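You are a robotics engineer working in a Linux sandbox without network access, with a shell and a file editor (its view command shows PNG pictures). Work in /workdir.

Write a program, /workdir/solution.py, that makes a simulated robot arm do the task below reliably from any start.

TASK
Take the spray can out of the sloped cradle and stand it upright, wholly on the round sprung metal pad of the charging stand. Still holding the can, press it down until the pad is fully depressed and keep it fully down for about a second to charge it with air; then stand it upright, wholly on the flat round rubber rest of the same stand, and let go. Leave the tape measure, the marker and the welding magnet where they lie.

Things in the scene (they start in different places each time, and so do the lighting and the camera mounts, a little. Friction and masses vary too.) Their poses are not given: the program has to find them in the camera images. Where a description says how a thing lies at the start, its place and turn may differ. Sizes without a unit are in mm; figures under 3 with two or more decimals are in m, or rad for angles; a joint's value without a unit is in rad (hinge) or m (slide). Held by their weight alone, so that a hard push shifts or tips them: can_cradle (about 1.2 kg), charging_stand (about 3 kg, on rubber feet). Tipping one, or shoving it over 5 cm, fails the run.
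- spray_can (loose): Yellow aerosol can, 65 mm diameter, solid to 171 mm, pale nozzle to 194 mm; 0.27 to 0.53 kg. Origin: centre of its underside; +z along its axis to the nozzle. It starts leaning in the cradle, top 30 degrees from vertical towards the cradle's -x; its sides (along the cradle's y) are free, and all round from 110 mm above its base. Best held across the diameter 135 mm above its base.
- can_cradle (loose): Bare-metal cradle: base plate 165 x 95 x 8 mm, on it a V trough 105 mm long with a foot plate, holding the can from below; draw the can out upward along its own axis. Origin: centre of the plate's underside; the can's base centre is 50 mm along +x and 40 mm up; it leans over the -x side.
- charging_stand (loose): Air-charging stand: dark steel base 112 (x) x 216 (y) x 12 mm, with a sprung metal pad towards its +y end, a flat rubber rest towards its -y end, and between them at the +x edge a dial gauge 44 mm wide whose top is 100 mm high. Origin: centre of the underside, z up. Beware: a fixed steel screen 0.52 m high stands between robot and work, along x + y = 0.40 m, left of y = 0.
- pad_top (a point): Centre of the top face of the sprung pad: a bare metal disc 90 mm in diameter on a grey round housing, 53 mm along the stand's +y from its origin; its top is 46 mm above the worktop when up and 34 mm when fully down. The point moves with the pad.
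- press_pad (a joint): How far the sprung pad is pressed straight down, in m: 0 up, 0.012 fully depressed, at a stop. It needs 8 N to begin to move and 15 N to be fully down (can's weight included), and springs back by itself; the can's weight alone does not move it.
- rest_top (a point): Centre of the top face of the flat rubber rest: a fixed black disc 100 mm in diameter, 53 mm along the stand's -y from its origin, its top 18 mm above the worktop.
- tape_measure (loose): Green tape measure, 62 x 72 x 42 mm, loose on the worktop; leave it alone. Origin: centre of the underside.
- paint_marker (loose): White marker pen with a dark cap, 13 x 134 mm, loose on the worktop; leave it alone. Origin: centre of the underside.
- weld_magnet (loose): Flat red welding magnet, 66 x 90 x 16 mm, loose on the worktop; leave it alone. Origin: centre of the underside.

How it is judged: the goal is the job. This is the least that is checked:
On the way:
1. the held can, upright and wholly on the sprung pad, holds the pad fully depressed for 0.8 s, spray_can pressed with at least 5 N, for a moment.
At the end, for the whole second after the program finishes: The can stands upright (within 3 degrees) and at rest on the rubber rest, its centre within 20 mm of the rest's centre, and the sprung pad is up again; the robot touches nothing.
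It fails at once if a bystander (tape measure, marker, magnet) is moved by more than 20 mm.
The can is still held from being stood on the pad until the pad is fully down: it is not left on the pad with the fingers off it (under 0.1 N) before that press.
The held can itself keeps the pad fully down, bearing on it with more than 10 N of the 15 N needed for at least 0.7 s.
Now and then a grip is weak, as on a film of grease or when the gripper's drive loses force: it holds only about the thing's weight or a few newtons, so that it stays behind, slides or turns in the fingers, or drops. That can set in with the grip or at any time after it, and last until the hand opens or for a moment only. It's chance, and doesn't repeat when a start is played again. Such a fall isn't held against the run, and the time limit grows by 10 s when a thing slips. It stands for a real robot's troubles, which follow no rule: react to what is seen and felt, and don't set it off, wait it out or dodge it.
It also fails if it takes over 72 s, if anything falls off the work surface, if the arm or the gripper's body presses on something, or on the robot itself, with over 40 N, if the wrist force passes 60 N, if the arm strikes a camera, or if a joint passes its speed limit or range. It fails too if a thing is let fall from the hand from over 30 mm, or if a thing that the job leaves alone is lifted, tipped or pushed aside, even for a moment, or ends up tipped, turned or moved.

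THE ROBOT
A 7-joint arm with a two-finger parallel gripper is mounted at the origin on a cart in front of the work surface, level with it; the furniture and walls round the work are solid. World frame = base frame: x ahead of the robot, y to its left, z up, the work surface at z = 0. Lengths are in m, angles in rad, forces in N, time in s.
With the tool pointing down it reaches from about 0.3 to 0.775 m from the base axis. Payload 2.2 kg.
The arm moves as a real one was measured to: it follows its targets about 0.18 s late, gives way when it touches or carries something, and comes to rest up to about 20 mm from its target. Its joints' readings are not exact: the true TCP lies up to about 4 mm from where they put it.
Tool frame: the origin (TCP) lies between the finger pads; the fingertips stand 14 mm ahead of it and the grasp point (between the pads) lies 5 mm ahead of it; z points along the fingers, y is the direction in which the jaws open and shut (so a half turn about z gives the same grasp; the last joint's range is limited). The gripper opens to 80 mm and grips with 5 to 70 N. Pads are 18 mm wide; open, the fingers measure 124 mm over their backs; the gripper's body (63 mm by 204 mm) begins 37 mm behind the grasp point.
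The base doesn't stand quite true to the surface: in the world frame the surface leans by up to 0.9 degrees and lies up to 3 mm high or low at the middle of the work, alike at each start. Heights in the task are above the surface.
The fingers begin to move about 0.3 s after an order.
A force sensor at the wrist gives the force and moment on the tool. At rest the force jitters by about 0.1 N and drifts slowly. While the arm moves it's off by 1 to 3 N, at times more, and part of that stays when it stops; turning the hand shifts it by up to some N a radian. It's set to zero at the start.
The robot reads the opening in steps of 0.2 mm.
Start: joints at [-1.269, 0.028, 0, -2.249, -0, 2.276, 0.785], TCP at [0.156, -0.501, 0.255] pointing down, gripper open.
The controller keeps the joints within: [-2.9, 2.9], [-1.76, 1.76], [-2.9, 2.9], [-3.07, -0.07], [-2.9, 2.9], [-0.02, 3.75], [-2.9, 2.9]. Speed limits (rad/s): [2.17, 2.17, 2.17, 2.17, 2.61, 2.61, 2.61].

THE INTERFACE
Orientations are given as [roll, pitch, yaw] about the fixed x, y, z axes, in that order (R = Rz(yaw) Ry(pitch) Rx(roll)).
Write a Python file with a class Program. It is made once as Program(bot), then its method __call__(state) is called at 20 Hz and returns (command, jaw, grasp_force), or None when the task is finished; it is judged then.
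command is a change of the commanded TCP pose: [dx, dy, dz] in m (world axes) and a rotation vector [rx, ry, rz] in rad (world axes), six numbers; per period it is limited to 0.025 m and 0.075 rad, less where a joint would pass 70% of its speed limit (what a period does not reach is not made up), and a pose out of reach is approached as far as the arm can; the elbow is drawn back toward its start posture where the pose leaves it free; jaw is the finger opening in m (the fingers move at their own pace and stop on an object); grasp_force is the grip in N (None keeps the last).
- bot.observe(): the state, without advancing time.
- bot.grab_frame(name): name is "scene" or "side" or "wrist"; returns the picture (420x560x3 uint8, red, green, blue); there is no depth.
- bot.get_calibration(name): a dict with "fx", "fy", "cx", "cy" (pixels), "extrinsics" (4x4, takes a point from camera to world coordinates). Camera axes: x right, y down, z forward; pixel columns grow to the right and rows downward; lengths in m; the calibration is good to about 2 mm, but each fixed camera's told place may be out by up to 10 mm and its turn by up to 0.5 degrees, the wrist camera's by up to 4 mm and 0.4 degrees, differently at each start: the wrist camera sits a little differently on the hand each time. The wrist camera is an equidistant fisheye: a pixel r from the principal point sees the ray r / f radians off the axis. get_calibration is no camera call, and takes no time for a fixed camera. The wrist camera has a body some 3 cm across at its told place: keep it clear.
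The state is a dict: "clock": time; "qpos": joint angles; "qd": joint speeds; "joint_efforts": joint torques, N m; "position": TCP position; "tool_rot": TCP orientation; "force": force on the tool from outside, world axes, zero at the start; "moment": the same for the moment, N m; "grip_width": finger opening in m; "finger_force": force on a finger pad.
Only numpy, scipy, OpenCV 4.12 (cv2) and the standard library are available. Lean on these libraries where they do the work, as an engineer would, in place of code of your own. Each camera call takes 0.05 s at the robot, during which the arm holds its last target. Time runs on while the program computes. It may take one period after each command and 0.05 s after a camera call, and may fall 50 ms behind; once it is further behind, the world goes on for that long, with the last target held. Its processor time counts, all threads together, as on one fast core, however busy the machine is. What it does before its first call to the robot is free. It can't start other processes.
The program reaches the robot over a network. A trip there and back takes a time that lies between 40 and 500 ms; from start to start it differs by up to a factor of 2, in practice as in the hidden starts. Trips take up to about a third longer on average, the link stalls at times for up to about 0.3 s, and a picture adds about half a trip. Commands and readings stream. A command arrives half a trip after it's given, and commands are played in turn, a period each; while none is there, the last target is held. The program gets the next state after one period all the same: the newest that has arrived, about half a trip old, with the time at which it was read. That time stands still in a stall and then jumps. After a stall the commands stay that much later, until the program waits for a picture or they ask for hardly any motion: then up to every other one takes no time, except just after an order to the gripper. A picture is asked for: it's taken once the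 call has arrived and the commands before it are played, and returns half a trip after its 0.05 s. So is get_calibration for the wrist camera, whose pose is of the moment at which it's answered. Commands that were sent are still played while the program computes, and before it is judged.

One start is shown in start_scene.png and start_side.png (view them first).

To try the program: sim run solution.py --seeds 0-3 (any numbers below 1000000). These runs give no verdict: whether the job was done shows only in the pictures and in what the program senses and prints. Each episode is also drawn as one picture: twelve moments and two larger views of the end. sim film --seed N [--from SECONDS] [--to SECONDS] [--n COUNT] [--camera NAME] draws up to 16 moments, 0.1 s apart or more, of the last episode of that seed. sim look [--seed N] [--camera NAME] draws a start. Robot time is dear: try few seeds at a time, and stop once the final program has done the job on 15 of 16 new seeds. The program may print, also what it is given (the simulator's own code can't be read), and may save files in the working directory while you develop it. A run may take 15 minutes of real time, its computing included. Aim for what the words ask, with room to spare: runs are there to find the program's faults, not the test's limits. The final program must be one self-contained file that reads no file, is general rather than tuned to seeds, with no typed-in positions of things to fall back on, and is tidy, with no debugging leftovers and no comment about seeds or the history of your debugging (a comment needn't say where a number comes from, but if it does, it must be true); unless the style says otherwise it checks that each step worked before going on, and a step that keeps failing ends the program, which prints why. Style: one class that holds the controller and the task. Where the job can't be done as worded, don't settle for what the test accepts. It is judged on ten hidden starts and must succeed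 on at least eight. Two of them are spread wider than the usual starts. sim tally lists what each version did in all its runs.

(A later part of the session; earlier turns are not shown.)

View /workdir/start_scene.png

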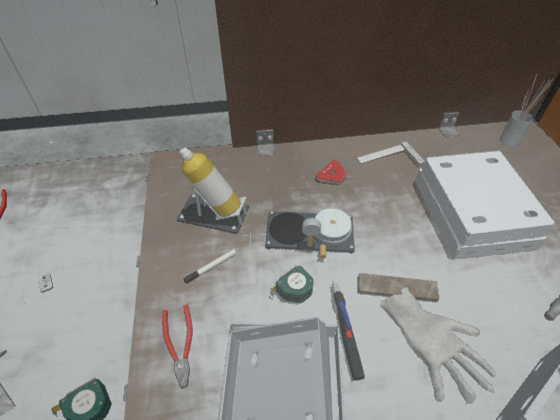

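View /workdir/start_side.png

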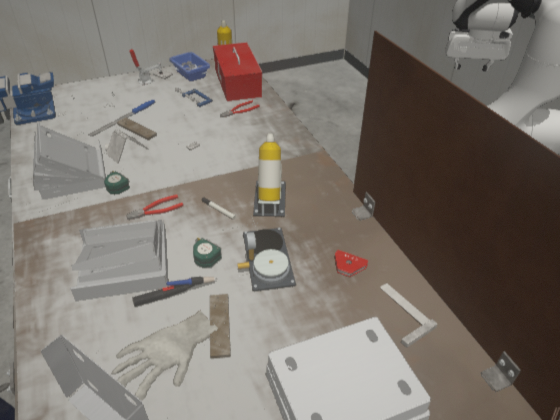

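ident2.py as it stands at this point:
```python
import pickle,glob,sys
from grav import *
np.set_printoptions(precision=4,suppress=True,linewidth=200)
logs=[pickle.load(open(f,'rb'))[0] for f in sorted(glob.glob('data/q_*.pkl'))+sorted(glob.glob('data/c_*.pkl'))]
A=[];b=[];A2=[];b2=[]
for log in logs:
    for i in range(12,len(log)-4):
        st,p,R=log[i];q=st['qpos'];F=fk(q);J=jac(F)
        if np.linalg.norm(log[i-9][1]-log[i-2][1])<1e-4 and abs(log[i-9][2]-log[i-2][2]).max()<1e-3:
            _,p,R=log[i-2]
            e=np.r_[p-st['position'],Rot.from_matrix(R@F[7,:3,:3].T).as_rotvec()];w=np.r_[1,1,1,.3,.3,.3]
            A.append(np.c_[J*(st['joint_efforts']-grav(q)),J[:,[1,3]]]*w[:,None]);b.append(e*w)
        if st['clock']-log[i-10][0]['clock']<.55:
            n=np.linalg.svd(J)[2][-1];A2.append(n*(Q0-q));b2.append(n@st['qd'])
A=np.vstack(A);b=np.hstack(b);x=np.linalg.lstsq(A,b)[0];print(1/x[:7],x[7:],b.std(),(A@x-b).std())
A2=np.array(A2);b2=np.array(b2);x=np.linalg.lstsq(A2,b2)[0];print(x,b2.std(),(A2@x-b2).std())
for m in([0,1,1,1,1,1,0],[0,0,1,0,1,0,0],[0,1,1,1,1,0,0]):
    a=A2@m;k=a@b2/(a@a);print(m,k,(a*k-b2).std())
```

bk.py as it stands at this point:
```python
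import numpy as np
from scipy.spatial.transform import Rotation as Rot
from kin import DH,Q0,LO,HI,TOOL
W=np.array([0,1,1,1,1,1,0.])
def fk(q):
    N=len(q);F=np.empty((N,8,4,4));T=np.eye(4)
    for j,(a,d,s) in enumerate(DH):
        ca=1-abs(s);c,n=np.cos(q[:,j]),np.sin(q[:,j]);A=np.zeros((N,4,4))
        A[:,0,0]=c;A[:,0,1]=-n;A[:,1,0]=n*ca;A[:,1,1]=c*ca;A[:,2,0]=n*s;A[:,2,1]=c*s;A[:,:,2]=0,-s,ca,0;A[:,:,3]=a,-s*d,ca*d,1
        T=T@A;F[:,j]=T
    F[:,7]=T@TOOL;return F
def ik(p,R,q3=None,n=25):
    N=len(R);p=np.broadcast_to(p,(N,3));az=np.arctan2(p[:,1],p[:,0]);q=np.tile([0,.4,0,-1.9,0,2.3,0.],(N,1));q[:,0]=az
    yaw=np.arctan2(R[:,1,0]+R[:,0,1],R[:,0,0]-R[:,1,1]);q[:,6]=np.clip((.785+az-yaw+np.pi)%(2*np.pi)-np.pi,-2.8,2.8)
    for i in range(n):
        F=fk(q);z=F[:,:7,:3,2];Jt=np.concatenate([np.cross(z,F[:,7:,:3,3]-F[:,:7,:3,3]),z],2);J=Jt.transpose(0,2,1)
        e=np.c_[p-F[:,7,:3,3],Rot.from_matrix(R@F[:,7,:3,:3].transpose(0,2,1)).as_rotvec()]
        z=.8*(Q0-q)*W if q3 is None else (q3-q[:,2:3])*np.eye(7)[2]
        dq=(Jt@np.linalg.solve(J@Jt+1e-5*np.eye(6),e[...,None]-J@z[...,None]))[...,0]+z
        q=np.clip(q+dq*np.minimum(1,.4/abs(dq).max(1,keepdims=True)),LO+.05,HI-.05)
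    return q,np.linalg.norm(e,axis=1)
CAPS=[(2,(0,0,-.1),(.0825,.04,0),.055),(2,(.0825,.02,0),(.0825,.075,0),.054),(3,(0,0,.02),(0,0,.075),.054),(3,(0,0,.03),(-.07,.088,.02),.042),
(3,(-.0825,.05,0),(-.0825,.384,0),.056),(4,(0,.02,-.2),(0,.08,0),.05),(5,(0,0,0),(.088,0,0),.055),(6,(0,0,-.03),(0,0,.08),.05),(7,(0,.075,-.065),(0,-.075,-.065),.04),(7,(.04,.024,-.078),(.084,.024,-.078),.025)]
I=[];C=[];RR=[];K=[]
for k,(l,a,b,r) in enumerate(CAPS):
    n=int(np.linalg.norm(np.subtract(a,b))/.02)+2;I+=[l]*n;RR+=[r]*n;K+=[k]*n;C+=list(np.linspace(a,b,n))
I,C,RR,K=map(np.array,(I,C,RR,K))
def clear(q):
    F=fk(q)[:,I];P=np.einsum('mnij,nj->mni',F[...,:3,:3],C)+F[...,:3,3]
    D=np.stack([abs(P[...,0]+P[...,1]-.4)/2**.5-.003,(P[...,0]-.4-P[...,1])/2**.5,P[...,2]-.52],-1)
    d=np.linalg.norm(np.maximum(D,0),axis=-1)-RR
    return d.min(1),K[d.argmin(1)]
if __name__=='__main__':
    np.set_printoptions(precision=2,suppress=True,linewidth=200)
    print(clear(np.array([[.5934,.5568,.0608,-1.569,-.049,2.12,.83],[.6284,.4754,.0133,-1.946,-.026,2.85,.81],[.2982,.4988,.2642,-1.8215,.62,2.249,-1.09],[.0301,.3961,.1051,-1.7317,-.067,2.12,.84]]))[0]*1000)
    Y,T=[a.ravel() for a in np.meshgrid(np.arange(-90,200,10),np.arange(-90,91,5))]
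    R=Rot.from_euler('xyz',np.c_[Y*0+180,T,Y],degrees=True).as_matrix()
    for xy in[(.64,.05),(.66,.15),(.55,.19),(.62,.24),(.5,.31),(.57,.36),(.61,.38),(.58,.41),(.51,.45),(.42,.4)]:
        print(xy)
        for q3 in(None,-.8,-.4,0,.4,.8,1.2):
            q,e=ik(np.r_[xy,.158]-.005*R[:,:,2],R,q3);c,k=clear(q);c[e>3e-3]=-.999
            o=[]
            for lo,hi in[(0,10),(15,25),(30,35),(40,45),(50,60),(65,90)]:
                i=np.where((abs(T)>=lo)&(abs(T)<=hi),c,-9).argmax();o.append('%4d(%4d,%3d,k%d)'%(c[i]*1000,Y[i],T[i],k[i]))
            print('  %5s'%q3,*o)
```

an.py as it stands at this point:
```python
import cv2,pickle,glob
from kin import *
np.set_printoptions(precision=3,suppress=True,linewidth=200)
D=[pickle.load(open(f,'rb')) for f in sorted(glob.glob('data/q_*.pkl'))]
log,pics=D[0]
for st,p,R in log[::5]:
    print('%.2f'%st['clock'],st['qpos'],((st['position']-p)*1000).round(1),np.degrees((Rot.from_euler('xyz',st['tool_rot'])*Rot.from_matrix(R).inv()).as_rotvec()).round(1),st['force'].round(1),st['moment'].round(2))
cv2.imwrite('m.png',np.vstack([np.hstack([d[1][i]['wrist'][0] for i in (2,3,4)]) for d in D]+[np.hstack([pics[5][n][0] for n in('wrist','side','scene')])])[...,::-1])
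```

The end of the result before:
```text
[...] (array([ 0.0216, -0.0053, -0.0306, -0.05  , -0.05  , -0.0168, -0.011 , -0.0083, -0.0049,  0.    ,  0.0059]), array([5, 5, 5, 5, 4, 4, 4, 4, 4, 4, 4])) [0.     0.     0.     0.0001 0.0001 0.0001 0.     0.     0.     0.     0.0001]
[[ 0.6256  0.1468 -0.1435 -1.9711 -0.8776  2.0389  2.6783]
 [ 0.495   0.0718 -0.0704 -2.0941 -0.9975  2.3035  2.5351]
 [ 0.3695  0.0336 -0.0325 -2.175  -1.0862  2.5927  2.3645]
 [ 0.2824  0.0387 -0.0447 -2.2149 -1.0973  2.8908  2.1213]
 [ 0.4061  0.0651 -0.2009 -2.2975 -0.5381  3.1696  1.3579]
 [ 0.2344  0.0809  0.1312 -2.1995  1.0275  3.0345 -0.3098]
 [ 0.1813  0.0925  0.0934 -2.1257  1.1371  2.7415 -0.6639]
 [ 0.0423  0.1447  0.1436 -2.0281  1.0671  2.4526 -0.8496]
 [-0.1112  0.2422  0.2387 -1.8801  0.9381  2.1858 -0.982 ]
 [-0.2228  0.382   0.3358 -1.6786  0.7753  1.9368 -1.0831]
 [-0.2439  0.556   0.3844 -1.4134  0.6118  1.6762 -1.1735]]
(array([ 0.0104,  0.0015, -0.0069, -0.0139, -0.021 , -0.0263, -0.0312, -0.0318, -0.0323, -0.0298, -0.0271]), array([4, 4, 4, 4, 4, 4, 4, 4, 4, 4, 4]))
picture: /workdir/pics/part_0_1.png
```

```bash
cd /workdir; { sed '/    def run/,$d;s#data/q_#data/c_#' probe2.py; cat <<E
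    def run(s):
        s.p=s.st['position'].copy();s.R=Rot.from_euler('xyz',s.st['tool_rot'])
        for p,R,T,w in [((.56,-.3,.32),tool(-20,0),2,.8),((.64,-.2,.3),tool(75,-75),3,8),((.66,-.25,.28),tool(20,-45),2,7)]:
            yield from s.move(p,R,T);yield from s.wait(w);print(s.st['qpos'])
E
} > probe4.py
python3 -c "
from bk import *
import probe4
P=probe4.Program(None);P.st={'position':np.array([.156,-.5,.255]),'tool_rot':[np.pi,0,-1.269],'qpos':0}
L=[(P.p,P.R.as_matrix()) for c in P.g]
q,e=ik(np.array([l[0] for l in L]),np.array([l[1] for l in L]));c=clear(q)[0].min();print(c,e.max(),q[270],q[-1]);assert c>.05" && sim run probe4.py --seeds 1 && python3 ident2.py
```

```text
0
0
0
0.12312152845785647 5.105216684982293e-05 [-1.02467769  0.75797907  0.59381063 -1.45762574  0.850823    1.6333254
 -1.29222105] [-0.73349302  0.37660892  0.36379416 -1.89228472  0.95458949  2.65538739
 -0.76951059]
seed 1: ran (24.15 s)
  peaks (forces smoothed over 0.04 s; joint_speed as a share of its limit): {'wrist_N': 0.98, 'joint_speed': 0.46}
  printed:
    [-0.69931044  0.26489417  0.22957013 -1.7755253  -0.06793913  2.0492746
      0.70670713]
    [-1.00955099  0.73828641  0.56706588 -1.48355525  0.87654256  1.63615128
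     -1.2987528 ]
    [-0.75361126  0.40521369  0.38577619 -1.87319522  0.95620951  2.65937487
     -0.79972916]
seed 1 drawn, picture: /workdir/pics/film_10_1.png
1 run
[ 755.8466  135.002  2250.1251   73.1781   82.9361   37.5252   25.6034] [ 0.0047 -0.0229] 0.0037286375420911536 0.0017742568767650463
[-0.0034  0.0975  0.6887 -8.3046  0.976   0.917   0.1229] 0.0970328429330229 0.025493405251023487
[0, 1, 1, 1, 1, 1, 0] 0.6109976519138719 0.02935815483989872
[0, 0, 1, 0, 1, 0, 0] 0.6759838241395709 0.03257498840792912
[0, 1, 1, 1, 1, 0, 0] 0.5949044171969173 0.03976322778085324
```

```bash
cd /workdir; cat > solution.py <<'E'
"""Take the spray can from its cradle, charge it on the sprung pad and stand it on the rest.

The can and the stand are found by fitting their outlines in all three cameras. The arm has to
reach over or round a steel screen, so grasps and paths are chosen with a model of the whole arm.
Poses are 4x4 matrices in the world frame; lengths are in m, angles in rad, forces in N.
"""
from collections import deque
from itertools import permutations, product

import cv2
import numpy as np
from scipy.optimize import least_squares
from scipy.spatial.transform import Rotation

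PERIOD = 0.05
UP = np.array([0.0, 0.0, 1.0])

# Arm: modified Denavit-Hartenberg rows (a, d, sine of the twist), limits and elbow behaviour.
LINKS = [(0, .333, 0), (0, 0, -1), (0, .316, 1), (.0825, 0, 1), (-.0825, .384, -1), (0, 0, 1),
         (.088, 0, 1)]
TOOL_LENGTH = 0.2054
HOME = np.array([-1.269, .028, 0, -2.249, 0, 2.276, .785])
JOINT_MIN = np.array([-2.9, -1.76, -2.9, -3.07, -2.9, -.02, -2.9])
JOINT_MAX = np.array([2.9, 1.76, 2.9, -.07, 2.9, 3.75, 2.9])
POSTURE_JOINTS = np.array([0, 1, 1, 1, 1, 1, 0])  # those that are drawn back toward HOME
POSTURE_RATE = 0.65                               # 1/s
JOINT_STIFFNESS = np.array([500, 500, 400, 150, 70, 40, 25])  # N m/rad, roughly
# Capsules round the arm: frame (0-6 links, 7 tool), two ends, radius.
CAPSULES = [
    (2, (0, 0, -.1), (.0825, .04, 0), .053),
    (2, (.0825, .02, 0), (.0825, .08, 0), .053),
    (3, (0, 0, .02), (0, 0, .08), .053),
    (3, (-.073, .03, .022), (-.073, .086, .022), .054),
    (3, (-.0825, .08, 0), (-.0825, .384, 0), .053),
    (4, (0, .024, -.22), (0, .08, -.08), .051),
    (4, (0, .08, -.08), (0, .08, 0), .05),
    (5, (0, 0, 0), (.088, 0, 0), .055),
    (6, (0, 0, -.03), (0, 0, .08), .05),
    (7, (0, .075, -.065), (0, -.075, -.065), .036),
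    (7, (.04, .024, -.078), (.084, .024, -.078), .025),
    (7, (0, .05, -.02), (0, .05, .003), .012),
    (7, (0, -.05, -.02), (0, -.05, .003), .012),
]

# Scene.
SCREEN_LINE, SCREEN_TOP, SCREEN_HALF_THICKNESS = 0.40, 0.52, 0.003
CLUTTER_TOP = 0.045
CAN_RADIUS = 0.0325
CAN_LABEL = (0.035, 0.115)  # the white band between the two yellow ones
CAN_SHOULDER = [(0.148, CAN_RADIUS), (0.155, 0.030), (0.168, 0.017)]  # height, radius
PAD, PAD_RADIUS, PAD_TRAVEL = np.array([0, .053, .046]), 0.045, 0.012
REST, REST_RADIUS = np.array([0, -.053, .018]), 0.050
STAND_CORNER = np.array([.056, .108, .012])
# Upright cylinders on the stand: centre of the top, radius. The pad, then the gauge.
STAND_POSTS = [(PAD, .05), ((.046, .012, .1), .012), ((.046, -.012, .1), .012)]

# Cameras: expected error of the told place and turn.
CAMERA_ERROR = {"scene": (.006, .005), "side": (.006, .005), "wrist": (.002, .004)}
BRIGHT, YELLOW = 0, 1

# Task.
JAW_OPEN, GRIP_FORCE = 0.08, 70.0
GRASP_DEPTH = 0.007                         # from the TCP to the can's axis
GRASP_HEIGHTS = (0.135, 0.144)
GRASP_ANGLES = np.radians([22, 30, 40, 50, 58, 66, 74, 80])  # between the fingers and the axis
NOZZLE_CLEAR_ANGLE = np.radians(50)
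TURNS = np.radians(np.arange(-90, 200, 10))
AMPLE_CLEARANCE = 0.018
HOVER = 0.03
PRESS_FORCE, PRESS_ENOUGH, PRESS_TIME = 24.0, 20.0, 1.1
SET_DOWN_FORCE = 6.5
ATTEMPTS = 4


class Program:
    """The task is a generator that yields one command per control period."""

    def __init__(self, bot):
        cv2.setNumThreads(1)
        self.bot = bot
        self.random = np.random.default_rng(0)
        spheres = [(frame, centre, radius) for frame, a, b, radius in CAPSULES for centre in
                   np.linspace(a, b, 2 + int(np.linalg.norm(np.subtract(a, b)) / .02))]
        self.spheres = [np.array(column) for column in zip(*spheres)]
        self.flange_to_tool = self.pose(TOOL_LENGTH * UP, Rotation.from_euler("z", -np.pi / 4))
        self.camera_fix = {name: np.zeros(6) for name in CAMERA_ERROR}
        self.things = {}         # poses of "can" and "stand"
        self.views = []          # pictures taken since the can last moved
        self.cradle = None       # centre of the top of a cylinder round the cradle
        self.hold = None         # pose of the can in the tool frame while it is held
        self.charged = False
        self.state = None
        self.fresh = False       # False while the link stalls
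        self.wanted = None       # where the tool should be
        self.commanded = None    # sum of the commands sent
        self.trim = np.zeros(6)  # offset that makes up for sag and joint friction
        self.recent = deque(maxlen=10)
        self.jaw = JAW_OPEN
        self.steps = self.task()

    def __call__(self, state):
        self.fresh = self.state is None or state["clock"] > self.state["clock"]
        self.state = state
        try:
            return next(self.steps), self.jaw, GRIP_FORCE
        except StopIteration:
            print("Done: the can is charged and stands on the rest.")
        except RuntimeError as reason:
            print("Giving up:", reason)
        return None

    # ------------------------------------------------------------------ task

    def task(self):
        self.wanted = self.commanded = self.tool()
        yield from self.survey()
        for _ in range(ATTEMPTS):
            yield from self.attempt()
            yield from self.let_go()
            yield from self.find_can_again()
            if self.charged and self.can_is_on_rest():
                return
        raise RuntimeError(f"the job is not done after {ATTEMPTS} grasps")

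    def attempt(self):
        """Do as much of what remains as one grasp allows."""
        if not (yield from self.pick_up()):
            print("The can did not come with the hand.")
            return
        if not self.charged:
            if not (yield from self.carry_to(PAD)):
                print("Lost the can on the way to the pad.")
                return
            self.charged = yield from self.press()
            if self.charged and self.plan_placing(REST)[1] < 0:
                print("The rest is out of reach with this grasp: changing it on the pad.")
                return
            if not (yield from self.slide(self.shifted(self.wanted, HOVER * UP), .06)):
                print("The can stayed on the pad.")
                return
        if not (yield from self.carry_to(REST)):
            print("Lost the can on the way to the rest.")
            return
        yield from self.set_down()

    def survey(self):
        """Find things with the fixed cameras, then refine with two differently turned hand views."""
        for _ in range(ATTEMPTS):
            self.views = self.look("scene", "side")
            if self.search("can", self.can_guesses()) and self.search("stand", self.stand_guesses()):
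                break
        else:
            raise RuntimeError("cannot see both the can and the charging stand")
        self.cradle = self.apply(self.things["can"], .06 * UP) + .03 * UP
        middle = (self.cradle + self.things["stand"][:3, 3]) / 2
        for aside, yaw, tilt in ((-.07, 0, 0), (.03, 80, -10)):
            turn = Rotation.from_euler("xyz", [180, tilt, yaw], degrees=True)
            yield from self.travel(self.pose([middle[0], middle[1] + aside, .36], turn))
            yield from self.pause(.5)
            self.views += self.look("wrist")
        if self.fit(["can", "stand"], cameras=True) < .4:
            raise RuntimeError("the cameras disagree about the can and the stand")

    def pick_up(self):
        """Grasp the can and draw it up along its axis. Returns whether it came."""
        grasp = self.plan_grasp()
        yield from self.travel(self.backed_off(self.things["can"] @ grasp))
        yield from self.settle(.004)
        self.views += self.look("wrist")
        self.fit(["can", "stand"], cameras=len(self.views) > 4)
        yield from self.slide(self.things["can"] @ grasp, .07)
        if not (yield from self.settle(.002)):
            return False
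        self.jaw = 0.0
        yield from self.wait_for_fingers()
        if abs(self.state["grip_width"] - 2 * CAN_RADIUS) > .004:
            return False
        self.hold = np.linalg.inv(grasp)
        axis = self.things["can"][:3, 2]
        in_cradle = axis[2] < np.cos(np.radians(15))
        draw = .11 * axis + .015 * UP if in_cradle else HOVER * UP
        return (yield from self.slide(self.shifted(self.wanted, draw), .08))

    def carry_to(self, site):
        """Bring the can upright over PAD or REST, checking by eye how it lies in the hand."""
        goal = self.plan_placing(site)[0]
        for _ in range(3):
            if not (yield from self.travel(self.shifted(goal, HOVER * UP))):
                return False
            yield from self.settle(.003)
            if not self.check_hold():
                return False
            error = self.difference(self.shifted(self.things["stand"], self.site_offset(site)),
                                    goal @ self.hold)
            if np.linalg.norm(error[:2]) < 0:
                break
            turn = self.heading(goal)
            better = self.plan_placing(site, near=turn)[0]
            change, goal = self.difference(better, goal), better
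            if np.linalg.norm(change[:3]) < .015 and np.linalg.norm(change[3:]) < .09:
                break
        return (yield from self.slide(self.shifted(goal, .5 * HOVER * UP), .04))

    def press(self):
        """Hold the pad on its stop, then let it up under the can. Returns whether that worked."""
        yield from self.settle(.003)
        free = self.state["force"][2]
        down = yield from self.bear(PAD, free, PRESS_FORCE, PRESS_FORCE - PRESS_ENOUGH,
                                    PRESS_TIME, PAD_TRAVEL + .008)
        down = down and self.height_over(PAD) < -.5 * PAD_TRAVEL
        if down:
            yield from self.bear(PAD, free, 5.0, 2.0, PERIOD, np.inf)
        else:
            print("The pad did not go fully down: taking the can to the rest for a new grasp.")
        return down

    def set_down(self):
        yield from self.settle(.003)
        felt = yield from self.bear(REST, self.state["force"][2], SET_DOWN_FORCE, 1.5, .2, .008)
        if not felt and self.height_over(REST) > .005:
            raise RuntimeError("the arm cannot lower the can all the way to the rest")

    def let_go(self):
        if self.hold is not None:
            self.things["can"] = self.tool() @ self.hold
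        self.jaw, self.hold = JAW_OPEN, None
        yield from self.wait_for_fingers()
        if self.state["grip_width"] < JAW_OPEN - .005:
            raise RuntimeError("the gripper does not open")
        yield from self.slide(self.backed_off(self.wanted), .08)
        yield from self.pause(.3)

    def find_can_again(self):
        for _ in range(ATTEMPTS):
            self.views = self.look("scene", "side", "wrist")
            if self.search("can", [self.things["can"], *self.can_guesses()]):
                return
            yield from self.slide(self.shifted(self.wanted, .05 * UP), .1)
            yield from self.pause(.3)
        raise RuntimeError("lost sight of the can")

    def can_is_on_rest(self):
        can = np.linalg.inv(self.things["stand"]) @ self.things["can"]
        return (np.linalg.norm(can[:2, 3] - REST[:2]) < REST_RADIUS - CAN_RADIUS - .002
                and abs(can[2, 3] - REST[2]) < .01 and can[2, 2] > np.cos(np.radians(5)))

    def check_hold(self):
        """Measure the can's pose in the hand. Returns whether it is still there."""
        self.views = self.look("scene", "side", "wrist")
        tool = self.tool()
        if self.search("can", [tool @ self.hold, *self.can_guesses()]):
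            seen = np.linalg.inv(tool) @ self.things["can"]
            if np.linalg.norm(self.apply(seen, GRASP_HEIGHTS[0] * UP)) > .06:
                return False
            self.hold = seen
        return self.still_held()

    def still_held(self):
        return self.hold is None or self.state["grip_width"] > 2 * CAN_RADIUS - .007

    def height_over(self, site):
        """Height of the held can's base over PAD or REST."""
        return (self.tool() @ self.hold)[2, 3] - self.apply(self.things["stand"], site)[2]

    # ------------------------------------------------------------------ controller

    def tool(self):
        return self.pose(self.state["position"], Rotation.from_euler("xyz", self.state["tool_rot"]))

    def command(self, gain=0.0):
        """The command for this period. The trim learns from errors that are not just lag."""
        self.recent.append(self.wanted)
        if self.fresh:
            errors = self.difference(np.array(self.recent), self.tool())
            error = errors[np.linalg.norm(errors * [1, 1, 1, .2, .2, .2], axis=1).argmin()]
            limit = np.repeat([.006, .03], 3)
            self.trim += gain * np.clip(error, -limit, limit)
        step = self.difference(self.moved(self.wanted, self.trim), self.commanded)
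        step /= max(1, np.linalg.norm(step[:3]) / .024, np.linalg.norm(step[3:]) / .072)
        self.commanded = self.moved(self.commanded, step)
        return step

    def pause(self, seconds):
        for _ in range(round(seconds / PERIOD)):
            yield self.command()

    def settle(self, tolerance):
        """Trim the tool onto the wanted pose. Returns whether it ended reasonably near it."""
        for count in range(40):
            yield self.command(gain=.12 * (count > 3))
            error = self.difference(self.wanted, self.tool())
            miss = max(np.linalg.norm(error[:3]), .15 * np.linalg.norm(error[3:]))
            if count > 6 and self.fresh and miss < tolerance:
                break
        return miss < .008

    def wait_for_fingers(self):
        start, widths = self.state["clock"], deque(maxlen=4)
        first = self.state["grip_width"]
        while self.state["clock"] < start + 2.0:
            yield self.command()
            if self.fresh:
                widths.append(self.state["grip_width"])
            if len(widths) == 4 and abs(widths[0] - first) > .004 and np.ptp(widths) < .0005:
                return

    def follow(self, poses, gain=0.0):
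        """Play one pose per period. Returns False as soon as a held can is lost."""
        for pose in poses:
            if not self.still_held():
                return False
            self.wanted = pose
            yield self.command(gain)
        return True

    def slide(self, goal, speed):
        """Straight move at a mean speed."""
        change = self.difference(goal, self.wanted)
        seconds = max(.4, np.linalg.norm(change[:3]) / speed, np.linalg.norm(change[3:]) / .4)
        poses = [self.moved(self.wanted, u * change) for u in self.ease(int(seconds / PERIOD))]
        return (yield from self.follow(poses, gain=.08))

    def travel(self, goal):
        return (yield from self.follow(self.plan_path(goal)))

    def bear(self, site, free, force, band, seconds, depth):
        """Lower or raise the can until it has borne on the site with about `force` for `seconds`.

        `free` is the force reading with the can in the air. Gives up if the can seems to sink more
        than `depth` into the site (it is sliding in the fingers) or the arm meets the screen.
        """
        start = since = self.state["clock"]
        lead = self.tool()[2, 3] - self.commanded[2, 3]
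        give = self.compliance()[:, 2] * [1, 1, 0, 1, 1, 1]
        allowed_for = max(0.0, self.state["force"][2] - free)
        while self.state["clock"] < start + 8:
            if self.fresh:
                load, height = self.state["force"][2] - free, self.tool()[2, 3]
                if abs(load - force) > band:
                    since = self.state["clock"]
                elif self.state["clock"] - since >= seconds:
                    return True
                blocked = height - self.commanded[2, 3] - lead > .024 + .002 * max(load, 0)
                if blocked or self.height_over(site) < -depth or not self.still_held():
                    return False
                extra = .3 * (max(load, 0) - allowed_for)
                allowed_for += extra
                self.trim -= give * extra
                rise = height - self.wanted[2, 3]
                self.wanted = self.shifted(self.wanted, rise * UP)
                self.trim[2] += np.clip(.002 * (load - force), -.025, .04) * PERIOD - rise
                self.recent.clear()
            yield self.command(gain=.08)
        return False

    # ------------------------------------------------------------------ planning

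    def backed_off(self, grasp):
        """Where the open hand is clear of the can: back along the fingers and up the can's axis."""
        away = self.things["can"][:3, 2] - grasp[..., :3, 2]
        return self.shifted(grasp, .08 * away / np.linalg.norm(away, axis=-1, keepdims=True))

    def grasps(self, angle, height):
        """Tool poses in the can's frame, one for each of TURNS about its axis."""
        turn = Rotation.from_euler("xyz", [(np.pi, -angle, yaw) for yaw in TURNS])
        return self.pose(height * UP - GRASP_DEPTH * turn.apply(UP), turn)

    def seats(self, site):
        """Can poses on a site, and their cost: centred, or a little toward the robot for reach."""
        centre = self.apply(self.things["stand"], site)
        inward = -np.append(centre[:2], 0) / np.linalg.norm(centre[:2])
        slack = .003 if site is PAD else .008
        normal = self.things["stand"][:3, 2]
        return (np.array([self.along(centre + shift * inward, normal) for shift in (0, slack)]),
                np.array([0, .25 * slack]))

    def room(self, *stages):
        """Least clearance of the arm over stages, each an equally shaped array of tool poses."""
        joints, least = None, AMPLE_CLEARANCE
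        for poses in stages:
            joints, reached = self.solve(poses.reshape(-1, 4, 4), joints)
            room = self.clearance(self.frames(joints)).min(axis=1)
            least = np.minimum(least, np.where(reached, room, -1.0))
        return least.reshape(stages[0].shape[:-2])

    def plan_grasp(self):
        """The tool's pose in the can's frame that leaves the arm most room, here and at the sites."""
        can = self.things["can"] = self.along(self.things["can"][:3, 3], self.things["can"][:3, 2])
        angle, height = np.array(list(product(GRASP_ANGLES, GRASP_HEIGHTS))).T
        grasps = np.array([self.grasps(*pair) for pair in zip(angle, height)])
        steep = np.maximum(NOZZLE_CLEAR_ANGLE - angle, 0)
        poses = can @ grasps
        rooms = [self.room(poses, self.backed_off(poses), self.shifted(poses, .06 * can[:3, 2]),
                           self.shifted(poses, .12 * can[:3, 2]))]
        for site in [REST] if self.charged else [PAD, REST]:
            rooms.append(self.room(self.seats(site)[0][1] @ grasps))
        turning = .02 * abs(TURNS[:, None] - TURNS)
        for stops in (rooms, rooms[:2]):  # failing all else, the grasp can be changed on the pad
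            cost = np.zeros_like(rooms[0])
            for room in stops[:0:-1]:
                cost = ((cost + self.tightness(room))[:, None] + turning).min(axis=2)
            cost += self.tightness(rooms[0])
            cost += (.3 * (steep > 0) + .6 * steep + 20 * (height - GRASP_HEIGHTS[0]))[:, None]
            kind, turn = np.unravel_index(cost.argmin(), cost.shape)
            least = min(rooms[0][kind, turn], *(room[kind].max() for room in stops[1:]))
            if least > 0:
                break
        if least < -.004:
            raise RuntimeError("no grasp of the can keeps the arm clear of the screen and the bench")
        return grasps[kind, turn]

    @staticmethod
    def tightness(room):
        """Cost of a clearance: 1 at touching, falling off quickly."""
        return np.exp(-np.maximum(room, -.1) / .005)

    def plan_placing(self, site):
        """The tool pose that stands the held can on a site, and the arm's clearance there."""
        grasp = np.linalg.inv(self.hold)
        turns = self.pose(np.zeros(3), Rotation.from_euler("z", TURNS - self.to_vector(grasp)[3]))
        seats, off_centre = self.seats(site)
        poses = seats[:, None] @ turns @ grasp
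        sunk = self.shifted(poses, -PAD_TRAVEL * UP) if site is PAD else poses
        room = self.room(sunk, self.shifted(poses, HOVER * UP))
        turning = abs(TURNS - self.to_vector(self.wanted)[3])
        cost = self.tightness(room) + .06 * turning + .05 * (turning > .09) + off_centre[:, None]
        best = np.unravel_index(cost.argmin(), cost.shape)
        return poses[best], room[best]

    def plan_path(self, goal):
        """Poses, one per period, along the quickest of many curves that keeps the arm clear."""
        ends = self.to_vector(np.array([self.wanted, goal]))
        end_joints = np.array([self.state["qpos"], self.solve(goal[None])[0][0]])
        end_room = self.clearance(self.frames(end_joints), with_can=True) - .002
        spread = np.array([.08, .08, .2, .4, .2, .6])
        best = np.zeros((2, 6))
        for _ in range(4):
            bends = self.random.normal(size=(80, 2, 6)) * spread
            bends[..., 2] = abs(bends[..., 2])
            bends = best + bends * np.linspace(0, 1.3, len(bends))[:, None, None]
            seconds, shortfall = self.rehearse(ends, bends, end_room)
            pick = (seconds + 1000 * shortfall + 3 * abs(bends[..., :3]).sum(axis=(1, 2))).argmin()
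            best = bends[pick]
            if shortfall[pick] < .002:
                break
        if shortfall[pick] > .015:
            raise RuntimeError("no path keeps the arm clear of the screen and the bench")
        return self.from_vector(self.curve(ends, best[None], int(seconds[pick] / PERIOD))[0])

    def curve(self, ends, bends, count):
        """Cubic Bezier curves between two pose vectors, with the inner points moved by `bends`."""
        u = self.ease(count)[:, None]
        return (ends[0] + u * (ends[1] - ends[0])
                + 3 * u * (1 - u) * ((1 - u) * bends[:, :1] + u * bends[:, 1:]))

    def rehearse(self, ends, bends, end_room):
        """Play curves on the arm model: their durations, and by how much each is too tight."""
        count = 30
        paths = self.curve(ends, bends, count)
        rate = np.diff(paths, axis=1) * count
        speed = .4 if self.hold is None else .25
        seconds = np.maximum(np.linalg.norm(rate[..., :3], axis=2).max(axis=1) / speed,
                             np.linalg.norm(rate[..., 3:], axis=2).max(axis=1) / 1.1)
        dawdle = self.random.choice([1, 1, 1.5, 2.2], len(bends))  # gives the elbow time to swing
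        seconds = np.maximum(seconds, 1.2) * dawdle
        joints = np.tile(self.state["qpos"], (len(bends), 1))
        frames, shortfall = self.frames(joints), np.zeros(len(bends))
        for vectors in paths.transpose(1, 0, 2):
            poses, before = self.from_vector(vectors), joints
            for pull in (POSTURE_RATE * seconds[:, None] / count, 0):
                joints = joints + self.joint_step(joints, frames, poses, pull)
                frames = self.frames(joints)
            away = np.linalg.norm((vectors[:, None] - ends) * [1, 1, 1, .1, .1, .1], axis=2)
            needed = np.minimum((end_room + .08 * away[..., None]).min(axis=1), AMPLE_CLEARANCE)
            tight = (needed - self.clearance(frames, with_can=True)).max(axis=1)
            fast = abs(joints - before).max(axis=1) * count / seconds - 1.45
            shortfall = np.max([shortfall, tight, .02 * fast, .2 * (.06 - self.slack(joints))], 0)
        return seconds, shortfall

    # ------------------------------------------------------------------ arm model

    def frames(self, joints):
        """Poses of the seven links and the tool for each row of joint angles."""
        frames, frame = np.empty((len(joints), 8, 4, 4)), np.eye(4)
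        for index, (a, d, twist) in enumerate(LINKS):
            cos, sin, flat = np.cos(joints[:, index]), np.sin(joints[:, index]), 1 - abs(twist)
            link = np.zeros((len(joints), 4, 4))
            link[:, :3, 0] = np.transpose([cos, sin * flat, sin * twist])
            link[:, :3, 1] = np.transpose([-sin, cos * flat, cos * twist])
            link[:, :, 2] = 0, -twist, flat, 0
            link[:, :, 3] = a, -twist * d, flat * d, 1
            frames[:, index] = frame = frame @ link
        frames[:, 7] = frame @ self.flange_to_tool
        return frames

    @staticmethod
    def jacobian(frames):
        axes, levers = frames[:, :7, :3, 2], frames[:, 7:, :3, 3] - frames[:, :7, :3, 3]
        return np.concatenate([np.cross(axes, levers), axes], axis=2).transpose(0, 2, 1)

    def compliance(self):
        """How far the tool gives, per unit of force and moment on it."""
        jacobian = self.jacobian(self.frames(self.state["qpos"][None]))[0]
        return jacobian / JOINT_STIFFNESS @ jacobian.T

    def joint_step(self, joints, frames, poses, pull):
        """One step toward the tool poses, with a share `pull` of the pull on the elbow."""
        jacobian = self.jacobian(frames)
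        transposed = jacobian.transpose(0, 2, 1)
        posture = (pull * POSTURE_JOINTS * (HOME - joints))[..., None]
        error = self.difference(poses, frames[:, 7])[..., None] - jacobian @ posture
        damped = jacobian @ transposed + 1e-5 * np.eye(6)
        step = (transposed @ np.linalg.solve(damped, error) + posture)[..., 0]
        return step / np.maximum(1, abs(step).max(axis=1, keepdims=True) / .5)

    def solve(self, poses, joints=None):
        """Joint angles at which the arm comes to rest for tool poses, and which are reached."""
        rounds = 7
        if joints is None:
            rounds = 18
            joints = np.tile([0, .4, 0, -1.9, 0, 2.3, 0], (len(poses), 1))
            joints[:, 0] = np.arctan2(poses[:, 1, 3], poses[:, 0, 3])
            joints[:, 6] = HOME[6] + joints[:, 0] - self.to_vector(poses)[:, 3]
        for _ in range(rounds):
            step = self.joint_step(joints, self.frames(joints), poses, .8)
            joints = np.clip(joints + step, JOINT_MIN, JOINT_MAX)
        return joints, (abs(step).max(axis=1) < .02) & (self.slack(joints) > .15)

    @staticmethod
    def slack(joints):
        return np.minimum(joints - JOINT_MIN, JOINT_MAX - joints).min(axis=1)

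    def clearance(self, frames, with_can=False):
        """Distance from the screen and from things on the bench: two columns, a row per posture."""
        link, centres, radii = self.spheres
        posts = [(self.apply(self.things["stand"], top), radius) for top, radius in STAND_POSTS]
        posts.append((self.cradle, .06))
        if with_can and self.hold is not None:
            skin = np.vstack([self.ring(height * UP, CAN_RADIUS, 12) for height in (0, .04, .08)])
            link = np.append(link, np.full(len(skin), 7))
            centres = np.vstack([centres, self.apply(self.hold, skin)])
            radii = np.append(radii, np.zeros(len(skin)))
        points = np.einsum("mnij,nj->mni", frames[:, link, :3, :3], centres) + frames[:, link, :3, 3]
        x, y, z = points.transpose(2, 0, 1)
        screen = self.box_distance(abs(x + y - SCREEN_LINE) / 2 ** .5 - SCREEN_HALF_THICKNESS,
                                   (x - y - SCREEN_LINE) / 2 ** .5, z - SCREEN_TOP)
        bench = [self.box_distance(np.hypot(x - top[0], y - top[1]) - radius, z - top[2])
                 for top, radius in posts] + [z - CLUTTER_TOP]
        if with_can and self.hold is None:
            bench += [np.linalg.norm(points - self.apply(self.things["can"], height * UP), axis=2)
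                      - .04 for height in (.04, .08, .12, .16)]
        return np.transpose([(screen - radii).min(axis=1), (np.min(bench, 0) - radii).min(axis=1)])

    @staticmethod
    def box_distance(*beyond):
        """Signed distance from a solid, given the distances beyond each of its faces."""
        return np.linalg.norm(np.maximum(beyond, 0), axis=0) + np.minimum(np.max(beyond, axis=0), 0)

    # ------------------------------------------------------------------ vision

    def look(self, *names):
        """Views: a camera's calibration, with its picture as log brightness and yellowness."""
        views = []
        for name in names:
            picture = cv2.GaussianBlur(self.bot.grab_frame(name).astype(np.float32), (0, 0), .7)
            view = dict(self.bot.get_calibration(name), name=name)
            red, green, blue = cv2.split(picture)
            view["to_camera"] = np.linalg.inv(view["extrinsics"])
            view["layers"] = cv2.merge([np.log(red + green + blue + 30),
                                        2 * (np.minimum(red, green) - blue) / (red + green + 30)])
            views.append(view)
        self.state = self.bot.observe()
        return views

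    def project(self, view, points, fix=None):
        fix = self.camera_fix[view["name"]] if fix is None else fix
        local = self.apply(self.moved(np.eye(4), fix) @ view["to_camera"], points)
        if view["name"] == "wrist":
            off_axis = np.linalg.norm(local[..., :2], axis=-1, keepdims=True) + 1e-9
            scale = np.arctan2(off_axis, local[..., 2:]) / off_axis
        else:
            scale = 1 / local[..., 2:]
        return local[..., :2] * scale * [view["fx"], view["fy"]] + [view["cx"], view["cy"]]

    @staticmethod
    def sample(view, pixels):
        return cv2.remap(view["layers"], pixels.astype(np.float32), None, cv2.INTER_LINEAR,
                         borderMode=cv2.BORDER_REPLICATE)

    def can_guesses(self):
        """Can poses through pairs of yellow spots that both fixed cameras see."""
        rays = []
        for view in self.views[:2]:
            mask = (view["layers"][..., YELLOW] > .42).astype(np.uint8)
            _, _, stats, centres = cv2.connectedComponentsWithStats(mask)
            areas = stats[1:, cv2.CC_STAT_AREA]
            pixels = centres[[1 + i for i in np.argsort(-areas)[:6] if areas[i] > 40]]
            flat = (pixels - [view["cx"], view["cy"]]) / [view["fx"], view["fy"]]
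            camera = np.asarray(view["extrinsics"])
            rays.append([(camera[:3, 3], camera[:3, :3] @ [*spot, 1]) for spot in flat])
        spots = []
        for (eye_a, ray_a), (eye_b, ray_b) in product(*rays):
            depth = np.linalg.lstsq(np.transpose([ray_a, -ray_b]), eye_b - eye_a, rcond=None)[0]
            a, b = eye_a + depth[0] * ray_a, eye_b + depth[1] * ray_b
            if np.linalg.norm(a - b) < .04 and np.linalg.norm(a) < 1.0:
                spots.append((a + b) / 2)
        return [self.along(low - .2 * (high - low), high - low) for low, high in
                permutations(spots, 2)
                if .08 < np.linalg.norm(high - low) < .16 and high[2] > low[2] - .03]

    def stand_guesses(self):
        """Stand poses at which a fixed camera's plan view has a dark disc beside a bright one."""
        cell, guesses = .003, []
        x, y = np.meshgrid(np.arange(.15, .9, cell), np.arange(-.25, .75, cell))
        reach = np.hypot(*np.meshgrid(*[np.arange(-20, 21) * cell] * 2))
        outward = np.gradient(reach, cell)[::-1]
        yaws = np.radians(np.arange(0, 360, 4))
        for view in self.views[:2]:
            votes = []
            for site, radius, sign in ((REST, REST_RADIUS, 1), (PAD, PAD_RADIUS, -1)):
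                ground = np.dstack([x, y, np.full_like(x, site[2])])
                plan = self.sample(view, self.project(view, ground))[..., BRIGHT]
                slope = np.array(np.gradient(plan)[::-1])
                slope /= np.linalg.norm(slope, axis=0) + .04
                rim = np.exp(-((reach - radius) / cell) ** 2)
                votes.append(sign * sum(cv2.filter2D(part, -1, rim * direction / rim.sum())
                                        for part, direction in zip(slope, outward)))
            rest, pad = votes[0], cv2.dilate(votes[1], np.ones((3, 3)))
            peaks = np.argwhere((rest == cv2.dilate(rest, np.ones((9, 9)))) & (rest > .15))
            toward = np.transpose([np.cos(yaws), -np.sin(yaws)]) * (PAD[1] - REST[1]) / cell
            cells = np.clip(np.rint(peaks[:, None] + toward).astype(int), 0, np.array(x.shape) - 1)
            score = rest[tuple(peaks.T)][:, None] + pad[cells[..., 0], cells[..., 1]]
            for index in np.argsort(-score.max(axis=1))[:2]:
                turn, at = Rotation.from_euler("z", yaws[score[index].argmax()]), tuple(peaks[index])
                guesses.append(self.pose([x[at], y[at], REST[2]] - turn.apply(REST), turn))
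        return guesses

    def stand_outline(self, eye):
        """Edges as (points, points just outside them, layer, sign of inside less outside)."""
        edges = [(self.ring(centre, radius, count), self.ring(centre, radius + .001, count), *look)
                 for centre, radius, count, *look in ((REST, REST_RADIUS, 48, BRIGHT, -1),
                                                      (PAD, PAD_RADIUS, 48, BRIGHT, 1),
                                                      (PAD, .006, 12, YELLOW, 1))]
        return edges

    def outline(self, thing, view):
        """Visible edges of a thing in its own frame: points, tangents, layer and contrast sign.

        Tangents run anticlockwise, as the camera sees it, round the patch that the edge bounds.
        The sign tells whether the layer is higher in that patch than outside it.
        """
        pose = self.things[thing]
        eye = self.apply(np.linalg.inv(pose), np.asarray(view["extrinsics"])[:3, 3])
        edges = []
        if thing == "stand":
            for centre, radius, count, layer, sign in ((REST, REST_RADIUS, 48, BRIGHT, -1),
                                                       (PAD, PAD_RADIUS, 48, BRIGHT, 1),
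                                                       (PAD, .006, 12, YELLOW, 1)):
                points = self.ring(centre, radius, count)
                edges.append((points, np.cross(UP, points - centre), layer, sign))
            corners = STAND_CORNER * [(1, 1, 1), (-1, 1, 1), (-1, -1, 1), (1, -1, 1)]
            for a, b in zip(corners, np.roll(corners, -1, axis=0)):
                if np.cross(b - a, UP) @ (eye - a) < 0:
                    edges.append((np.linspace(a, b, 14)[1:-1], np.tile(b - a, (12, 1)), BRIGHT, -1))
        else:
            for height, sense in ((0, 1), (CAN_LABEL[0], -1), (CAN_LABEL[1], 1)):
                points = self.ring(height * UP, CAN_RADIUS, 40)
                sight = (eye - points) / np.linalg.norm(eye - points, axis=1, keepdims=True)
                points = points[(sight * points)[:, :2].sum(axis=1) > .15 * CAN_RADIUS]
                edges.append((points, sense * np.cross(UP, points), YELLOW, 1))
            profile = [(0, CAN_RADIUS), *CAN_SHOULDER]
            skin = np.vstack([self.ring(height * UP, radius, 72) for height, radius in profile])
            ahead = self.apply(np.linalg.inv(self.along(eye, .12 * UP - eye)), skin)
            flat = (ahead[:, :2] / np.maximum(ahead[:, 2:], .001)).astype(np.float32)
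            hull = skin[cv2.convexHull(flat, clockwise=True, returnPoints=False)[:, 0]]
            sides = np.roll(hull, -1, axis=0) - hull
            lengths = np.append(0, np.cumsum(np.linalg.norm(sides, axis=1)))
            where = np.interp(np.arange(0, lengths[-1], .004), lengths, np.arange(len(lengths)))
            side = where.astype(int)
            points = hull[side] + (where - side)[:, None] * sides[side]
            height = points[:, 2]
            yellow = (((height > .002) & (height < CAN_LABEL[0] - .002))
                      | ((height > CAN_LABEL[1] + .002) & (height < CAN_SHOULDER[-1][0] - .002)))
            edges.append((points[yellow], sides[side][yellow], YELLOW, 1))
        points, tangents, layers, signs = zip(*edges)
        counts, tangents = [len(part) for part in points], np.vstack(tangents)
        return (np.vstack(points), tangents / np.linalg.norm(tangents, axis=1, keepdims=True),
                np.repeat(layers, counts), np.repeat(signs, counts))

    def match(self, thing, view, reach):
        """Find a thing's outline up to `reach` from where it is expected.

        Returns the matched model points, their pixels, their edge normals (scaled to weigh pixel
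        errors), and the share of the outline that was matched.
        """
        points, tangents, layers, signs = self.outline(thing, view)
        pose = self.things[thing]
        pixels = self.project(view, self.apply(pose, points))
        run = self.project(view, self.apply(pose, points + 1e-4 * tangents)) - pixels
        normals = run[:, ::-1] * [-1, 1] / (np.linalg.norm(run, axis=1, keepdims=True) + 1e-12)
        rows = np.arange(len(points))
        if not len(points):
            return points, pixels, normals, 0.0
        distance = np.linalg.norm(self.apply(view["to_camera"] @ pose, points), axis=1).mean()
        pixel_size = distance / view["fx"]

        def contrast(at, width):
            across = width * normals[:, None]
            step = self.sample(view, at - across) - self.sample(view, at + across)
            return signs[:, None] * step[rows, :, layers]

        if reach:
            span = np.linspace(-1, 1, 21) * reach / pixel_size
            shifts = np.array(list(product(span, span)))
            score = np.clip(contrast(pixels[:, None] + shifts, max(1, span[1] - span[0])), -.1, .3)
            pixels = pixels + shifts[score.sum(axis=0).argmax()]
        offsets = np.linspace(-1, 1, 25) * max(2.5, .003 / pixel_size)
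        strength = contrast(pixels[:, None] + offsets[:, None] * normals[:, None], 1)
        peak = strength.argmax(axis=1)
        good = (strength[rows, peak] > .1) & (peak > 0) & (peak < len(offsets) - 1)
        found = pixels + offsets[peak, None] * normals
        weight = pixel_size / (.001 + .5 * pixel_size)
        return points[good], found[good], weight * normals[good], good.mean()

    def fit(self, things, cameras=False, reaches=(.025, .008, 0)):
        """Fit things, and optionally the cameras' errors, to the views. Returns the share matched."""
        names = list(CAMERA_ERROR) if cameras else []
        scale = np.repeat([(.05, .3)] * len(things) + [CAMERA_ERROR[n] for n in names], 3, axis=1)

        def unpack(values):
            rows = values.reshape(-1, 6) * scale
            return ({t: self.moved(self.things[t], row) for t, row in zip(things, rows)},
                    {**self.camera_fix, **dict(zip(names, rows[len(things):]))})

        def residuals(values):
            poses, fixes = unpack(values)
            parts = [values]
            for thing, view, (points, pixels, normals, _) in matches:
                seen = self.project(view, self.apply(poses[thing], points), fixes[view["name"]])
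                parts.append(np.arctan(((seen - pixels) * normals).sum(axis=1)))
            if "stand" in poses:  # it stands on the nearly level worktop
                parts.append(poses["stand"][2, [0, 1, 3]] / [.008, .008, .003])
            return np.concatenate(parts)

        for reach in reaches:
            matches = [(t, view, self.match(t, view, reach)) for t in things for view in self.views]
            start = np.array([np.zeros(6)] * len(things) + [self.camera_fix[n] for n in names])
            best = least_squares(residuals, (start / scale).ravel(), max_nfev=8).x
            poses, self.camera_fix = unpack(best)
            self.things.update(poses)
        return np.mean([match[3] for _, _, match in matches])

    def search(self, thing, guesses):
        """Keep the guess at a thing's pose that fits best. Returns whether it is convincing."""
        best, best_share = self.things.get(thing), .3
        found = False
        for guess in guesses[:5]:
            self.things[thing] = guess
            share = self.fit([thing], reaches=(.025, .012, .008))
            if share > best_share:
                best, best_share, found = self.things[thing], share, True
            if share > .7:
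                break
        self.things[thing] = best
        return found

    # ------------------------------------------------------------------ geometry

    @staticmethod
    def pose(position, rotation):
        matrix = rotation.as_matrix()
        pose = np.zeros(matrix.shape[:-2] + (4, 4))
        pose[..., :3, :3], pose[..., :3, 3], pose[..., 3, 3] = matrix, position, 1
        return pose

    def along(self, position, axis):
        """The least turned pose whose z is along an axis."""
        return self.pose(position, Rotation.align_vectors(axis, UP)[0])

    @staticmethod
    def apply(pose, points):
        return np.asarray(points) @ pose[:3, :3].T + pose[:3, 3]

    @staticmethod
    def shifted(poses, offset):
        poses = poses.copy()
        poses[..., :3, 3] += offset
        return poses

    def moved(self, pose, change):
        """A pose after a shift and a turn (a rotation vector), both in world axes."""
        pose = self.shifted(pose, change[:3])
        pose[:3, :3] = cv2.Rodrigues(change[3:])[0] @ pose[:3, :3]
        return pose

    @staticmethod
    def difference(goal, pose):
        """The change that moves a pose onto a goal."""
        turn = Rotation.from_matrix(goal[..., :3, :3] @ pose[..., :3, :3].swapaxes(-1, -2))
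        return np.concatenate([goal[..., :3, 3] - pose[..., :3, 3], turn.as_rotvec()], axis=-1)

    @staticmethod
    def to_vector(poses):
        """Tool poses as x, y, z, yaw, roll, tilt; the yaw is kept in the last joint's range."""
        angles = Rotation.from_matrix(poses[..., :3, :3] * [1, -1, -1]).as_euler("ZXY")
        angles[..., 0] = (angles[..., 0] + 2.2) % (2 * np.pi) - 2.2
        return np.concatenate([poses[..., :3, 3], angles], axis=-1)

    def from_vector(self, vectors):
        return self.pose(vectors[:, :3], Rotation.from_euler("ZXY", vectors[:, 3:])) * [1, -1, -1, 1]

    @staticmethod
    def ring(centre, radius, count):
        angles = np.linspace(0, 2 * np.pi, count, endpoint=False)
        return centre + radius * np.transpose([np.cos(angles), np.sin(angles), 0 * angles])

    @staticmethod
    def ease(count):
        """Fractions of a move, rising to 1 with a smooth start and stop."""
        u = (np.arange(count) + .5) / count
        speed = np.sin(np.pi / 2 * np.minimum(1, np.minimum(u, 1 - u) / .3))
        return np.cumsum(speed) / speed.sum()
E
python3 - <<'E'
import re
s=open('/workdir/solution.py').read()
a=s.index('    def stand_outline');b=s.index('    def outline');s=s[:a]+s[b:]
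a=s.index('            error = self.difference(self.shifted(self.things["stand"], self.site_offset');b=s.index('            change, goal =');s=s[:a]+'            better = self.plan_placing(site)[0]\n'+s[b:]
s=s.replace('np.array([0, .25 * slack])','np.array([0, .12])')
open('/workdir/solution.py','w').write(s)
E
cat > tv.py <<'E'
import pickle,glob,time,cv2,numpy as np,solution as S
np.set_printoptions(precision=4,suppress=True,linewidth=200)
class Bot:
    def grab_frame(s,n):return s.d[n][0]
    def get_calibration(s,n):return s.d[n][1]
    def observe(s):return s.d.get('st')
def look(P,d,*n):
    P.bot.d=d;v=P.look(*n)
    for x in v:x['im']=d[x['name']][0]
    return v
def draw(P,v,things=('can','stand'),z=3,w=200,h=140):
    im=cv2.resize(v['im'][...,::-1],None,fx=z,fy=z,interpolation=2);c=[]
    for t in things:
        px=P.project(v,P.apply(P.things[t],P.outline(t,v)[0]));c.append(px.mean(0) if len(px) else [280,210])
        for p in px:cv2.circle(im,tuple(np.rint((p+.5)*z-.5).astype(int)),1,(0,0,255),-1)
    c=np.clip(np.mean(c,0),[w/2,h/2],[560-w/2,420-h/2]);x,y=((c-[w/2,h/2])*z).astype(int);return im[y:y+h*z,x:x+w*z]
def show(P):
    c,s=P.things['can'],P.things['stand'];print(' can',c[:3,3],'lean %.1f az %.1f'%(np.degrees(np.arccos(c[2,2])),np.degrees(np.arctan2(c[1,2],c[0,2]))),'pad',P.apply(s,S.PAD),'rest',P.apply(s,S.REST),'n',s[:2,2])
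if __name__=='__main__':
  rows=[]
  for f in sorted(glob.glob('data/q_*.pkl')):
    pics=pickle.load(open(f,'rb'))[1];P=S.Program(Bot());t=time.time()
    P.views=look(P,pics[0],'scene','side');g=P.can_guesses();print(len(g),g[0][:3,2:].T,P.search('can',g),time.time()-t);g=P.stand_guesses();print([x[:2,3] for x in g],P.search('stand',g),time.time()-t);show(P)
    for i in(2,4,3,5):
        P.views+=look(P,pics[i],'wrist')
        if i!=2:t=time.time();print(P.fit(['can','stand'],True),time.time()-t,P.camera_fix['wrist']);show(P)
    print([[round(P.match(t,v,0)[3],2) for v in P.views] for t in P.things],P.camera_fix)
    ims=[draw(P,v,z=2,w=320,h=200) for v in P.views];rows+=[np.hstack(ims[:3]),np.hstack(ims[3:])]
  cv2.imwrite('m.png',np.vstack(rows))
E
export OMP_NUM_THREADS=1 OPENBLAS_NUM_THREADS=1; python3 tv.py
```

View /workdir/m.png

```text
Traceback (most recent call last):
  File "/workdir/tv.py", line 23, in <module>
    P.views=look(P,pics[0],'scene','side');g=P.can_guesses();print(len(g),g[0][:3,2:].T,P.search('can',g),time.time()-t);g=P.stand_guesses();print([x[:2,3] for x in g],P.search('stand',g),time.time()-t);show(P)
                                                                          ~^^^
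IndexError: list index out of range
```

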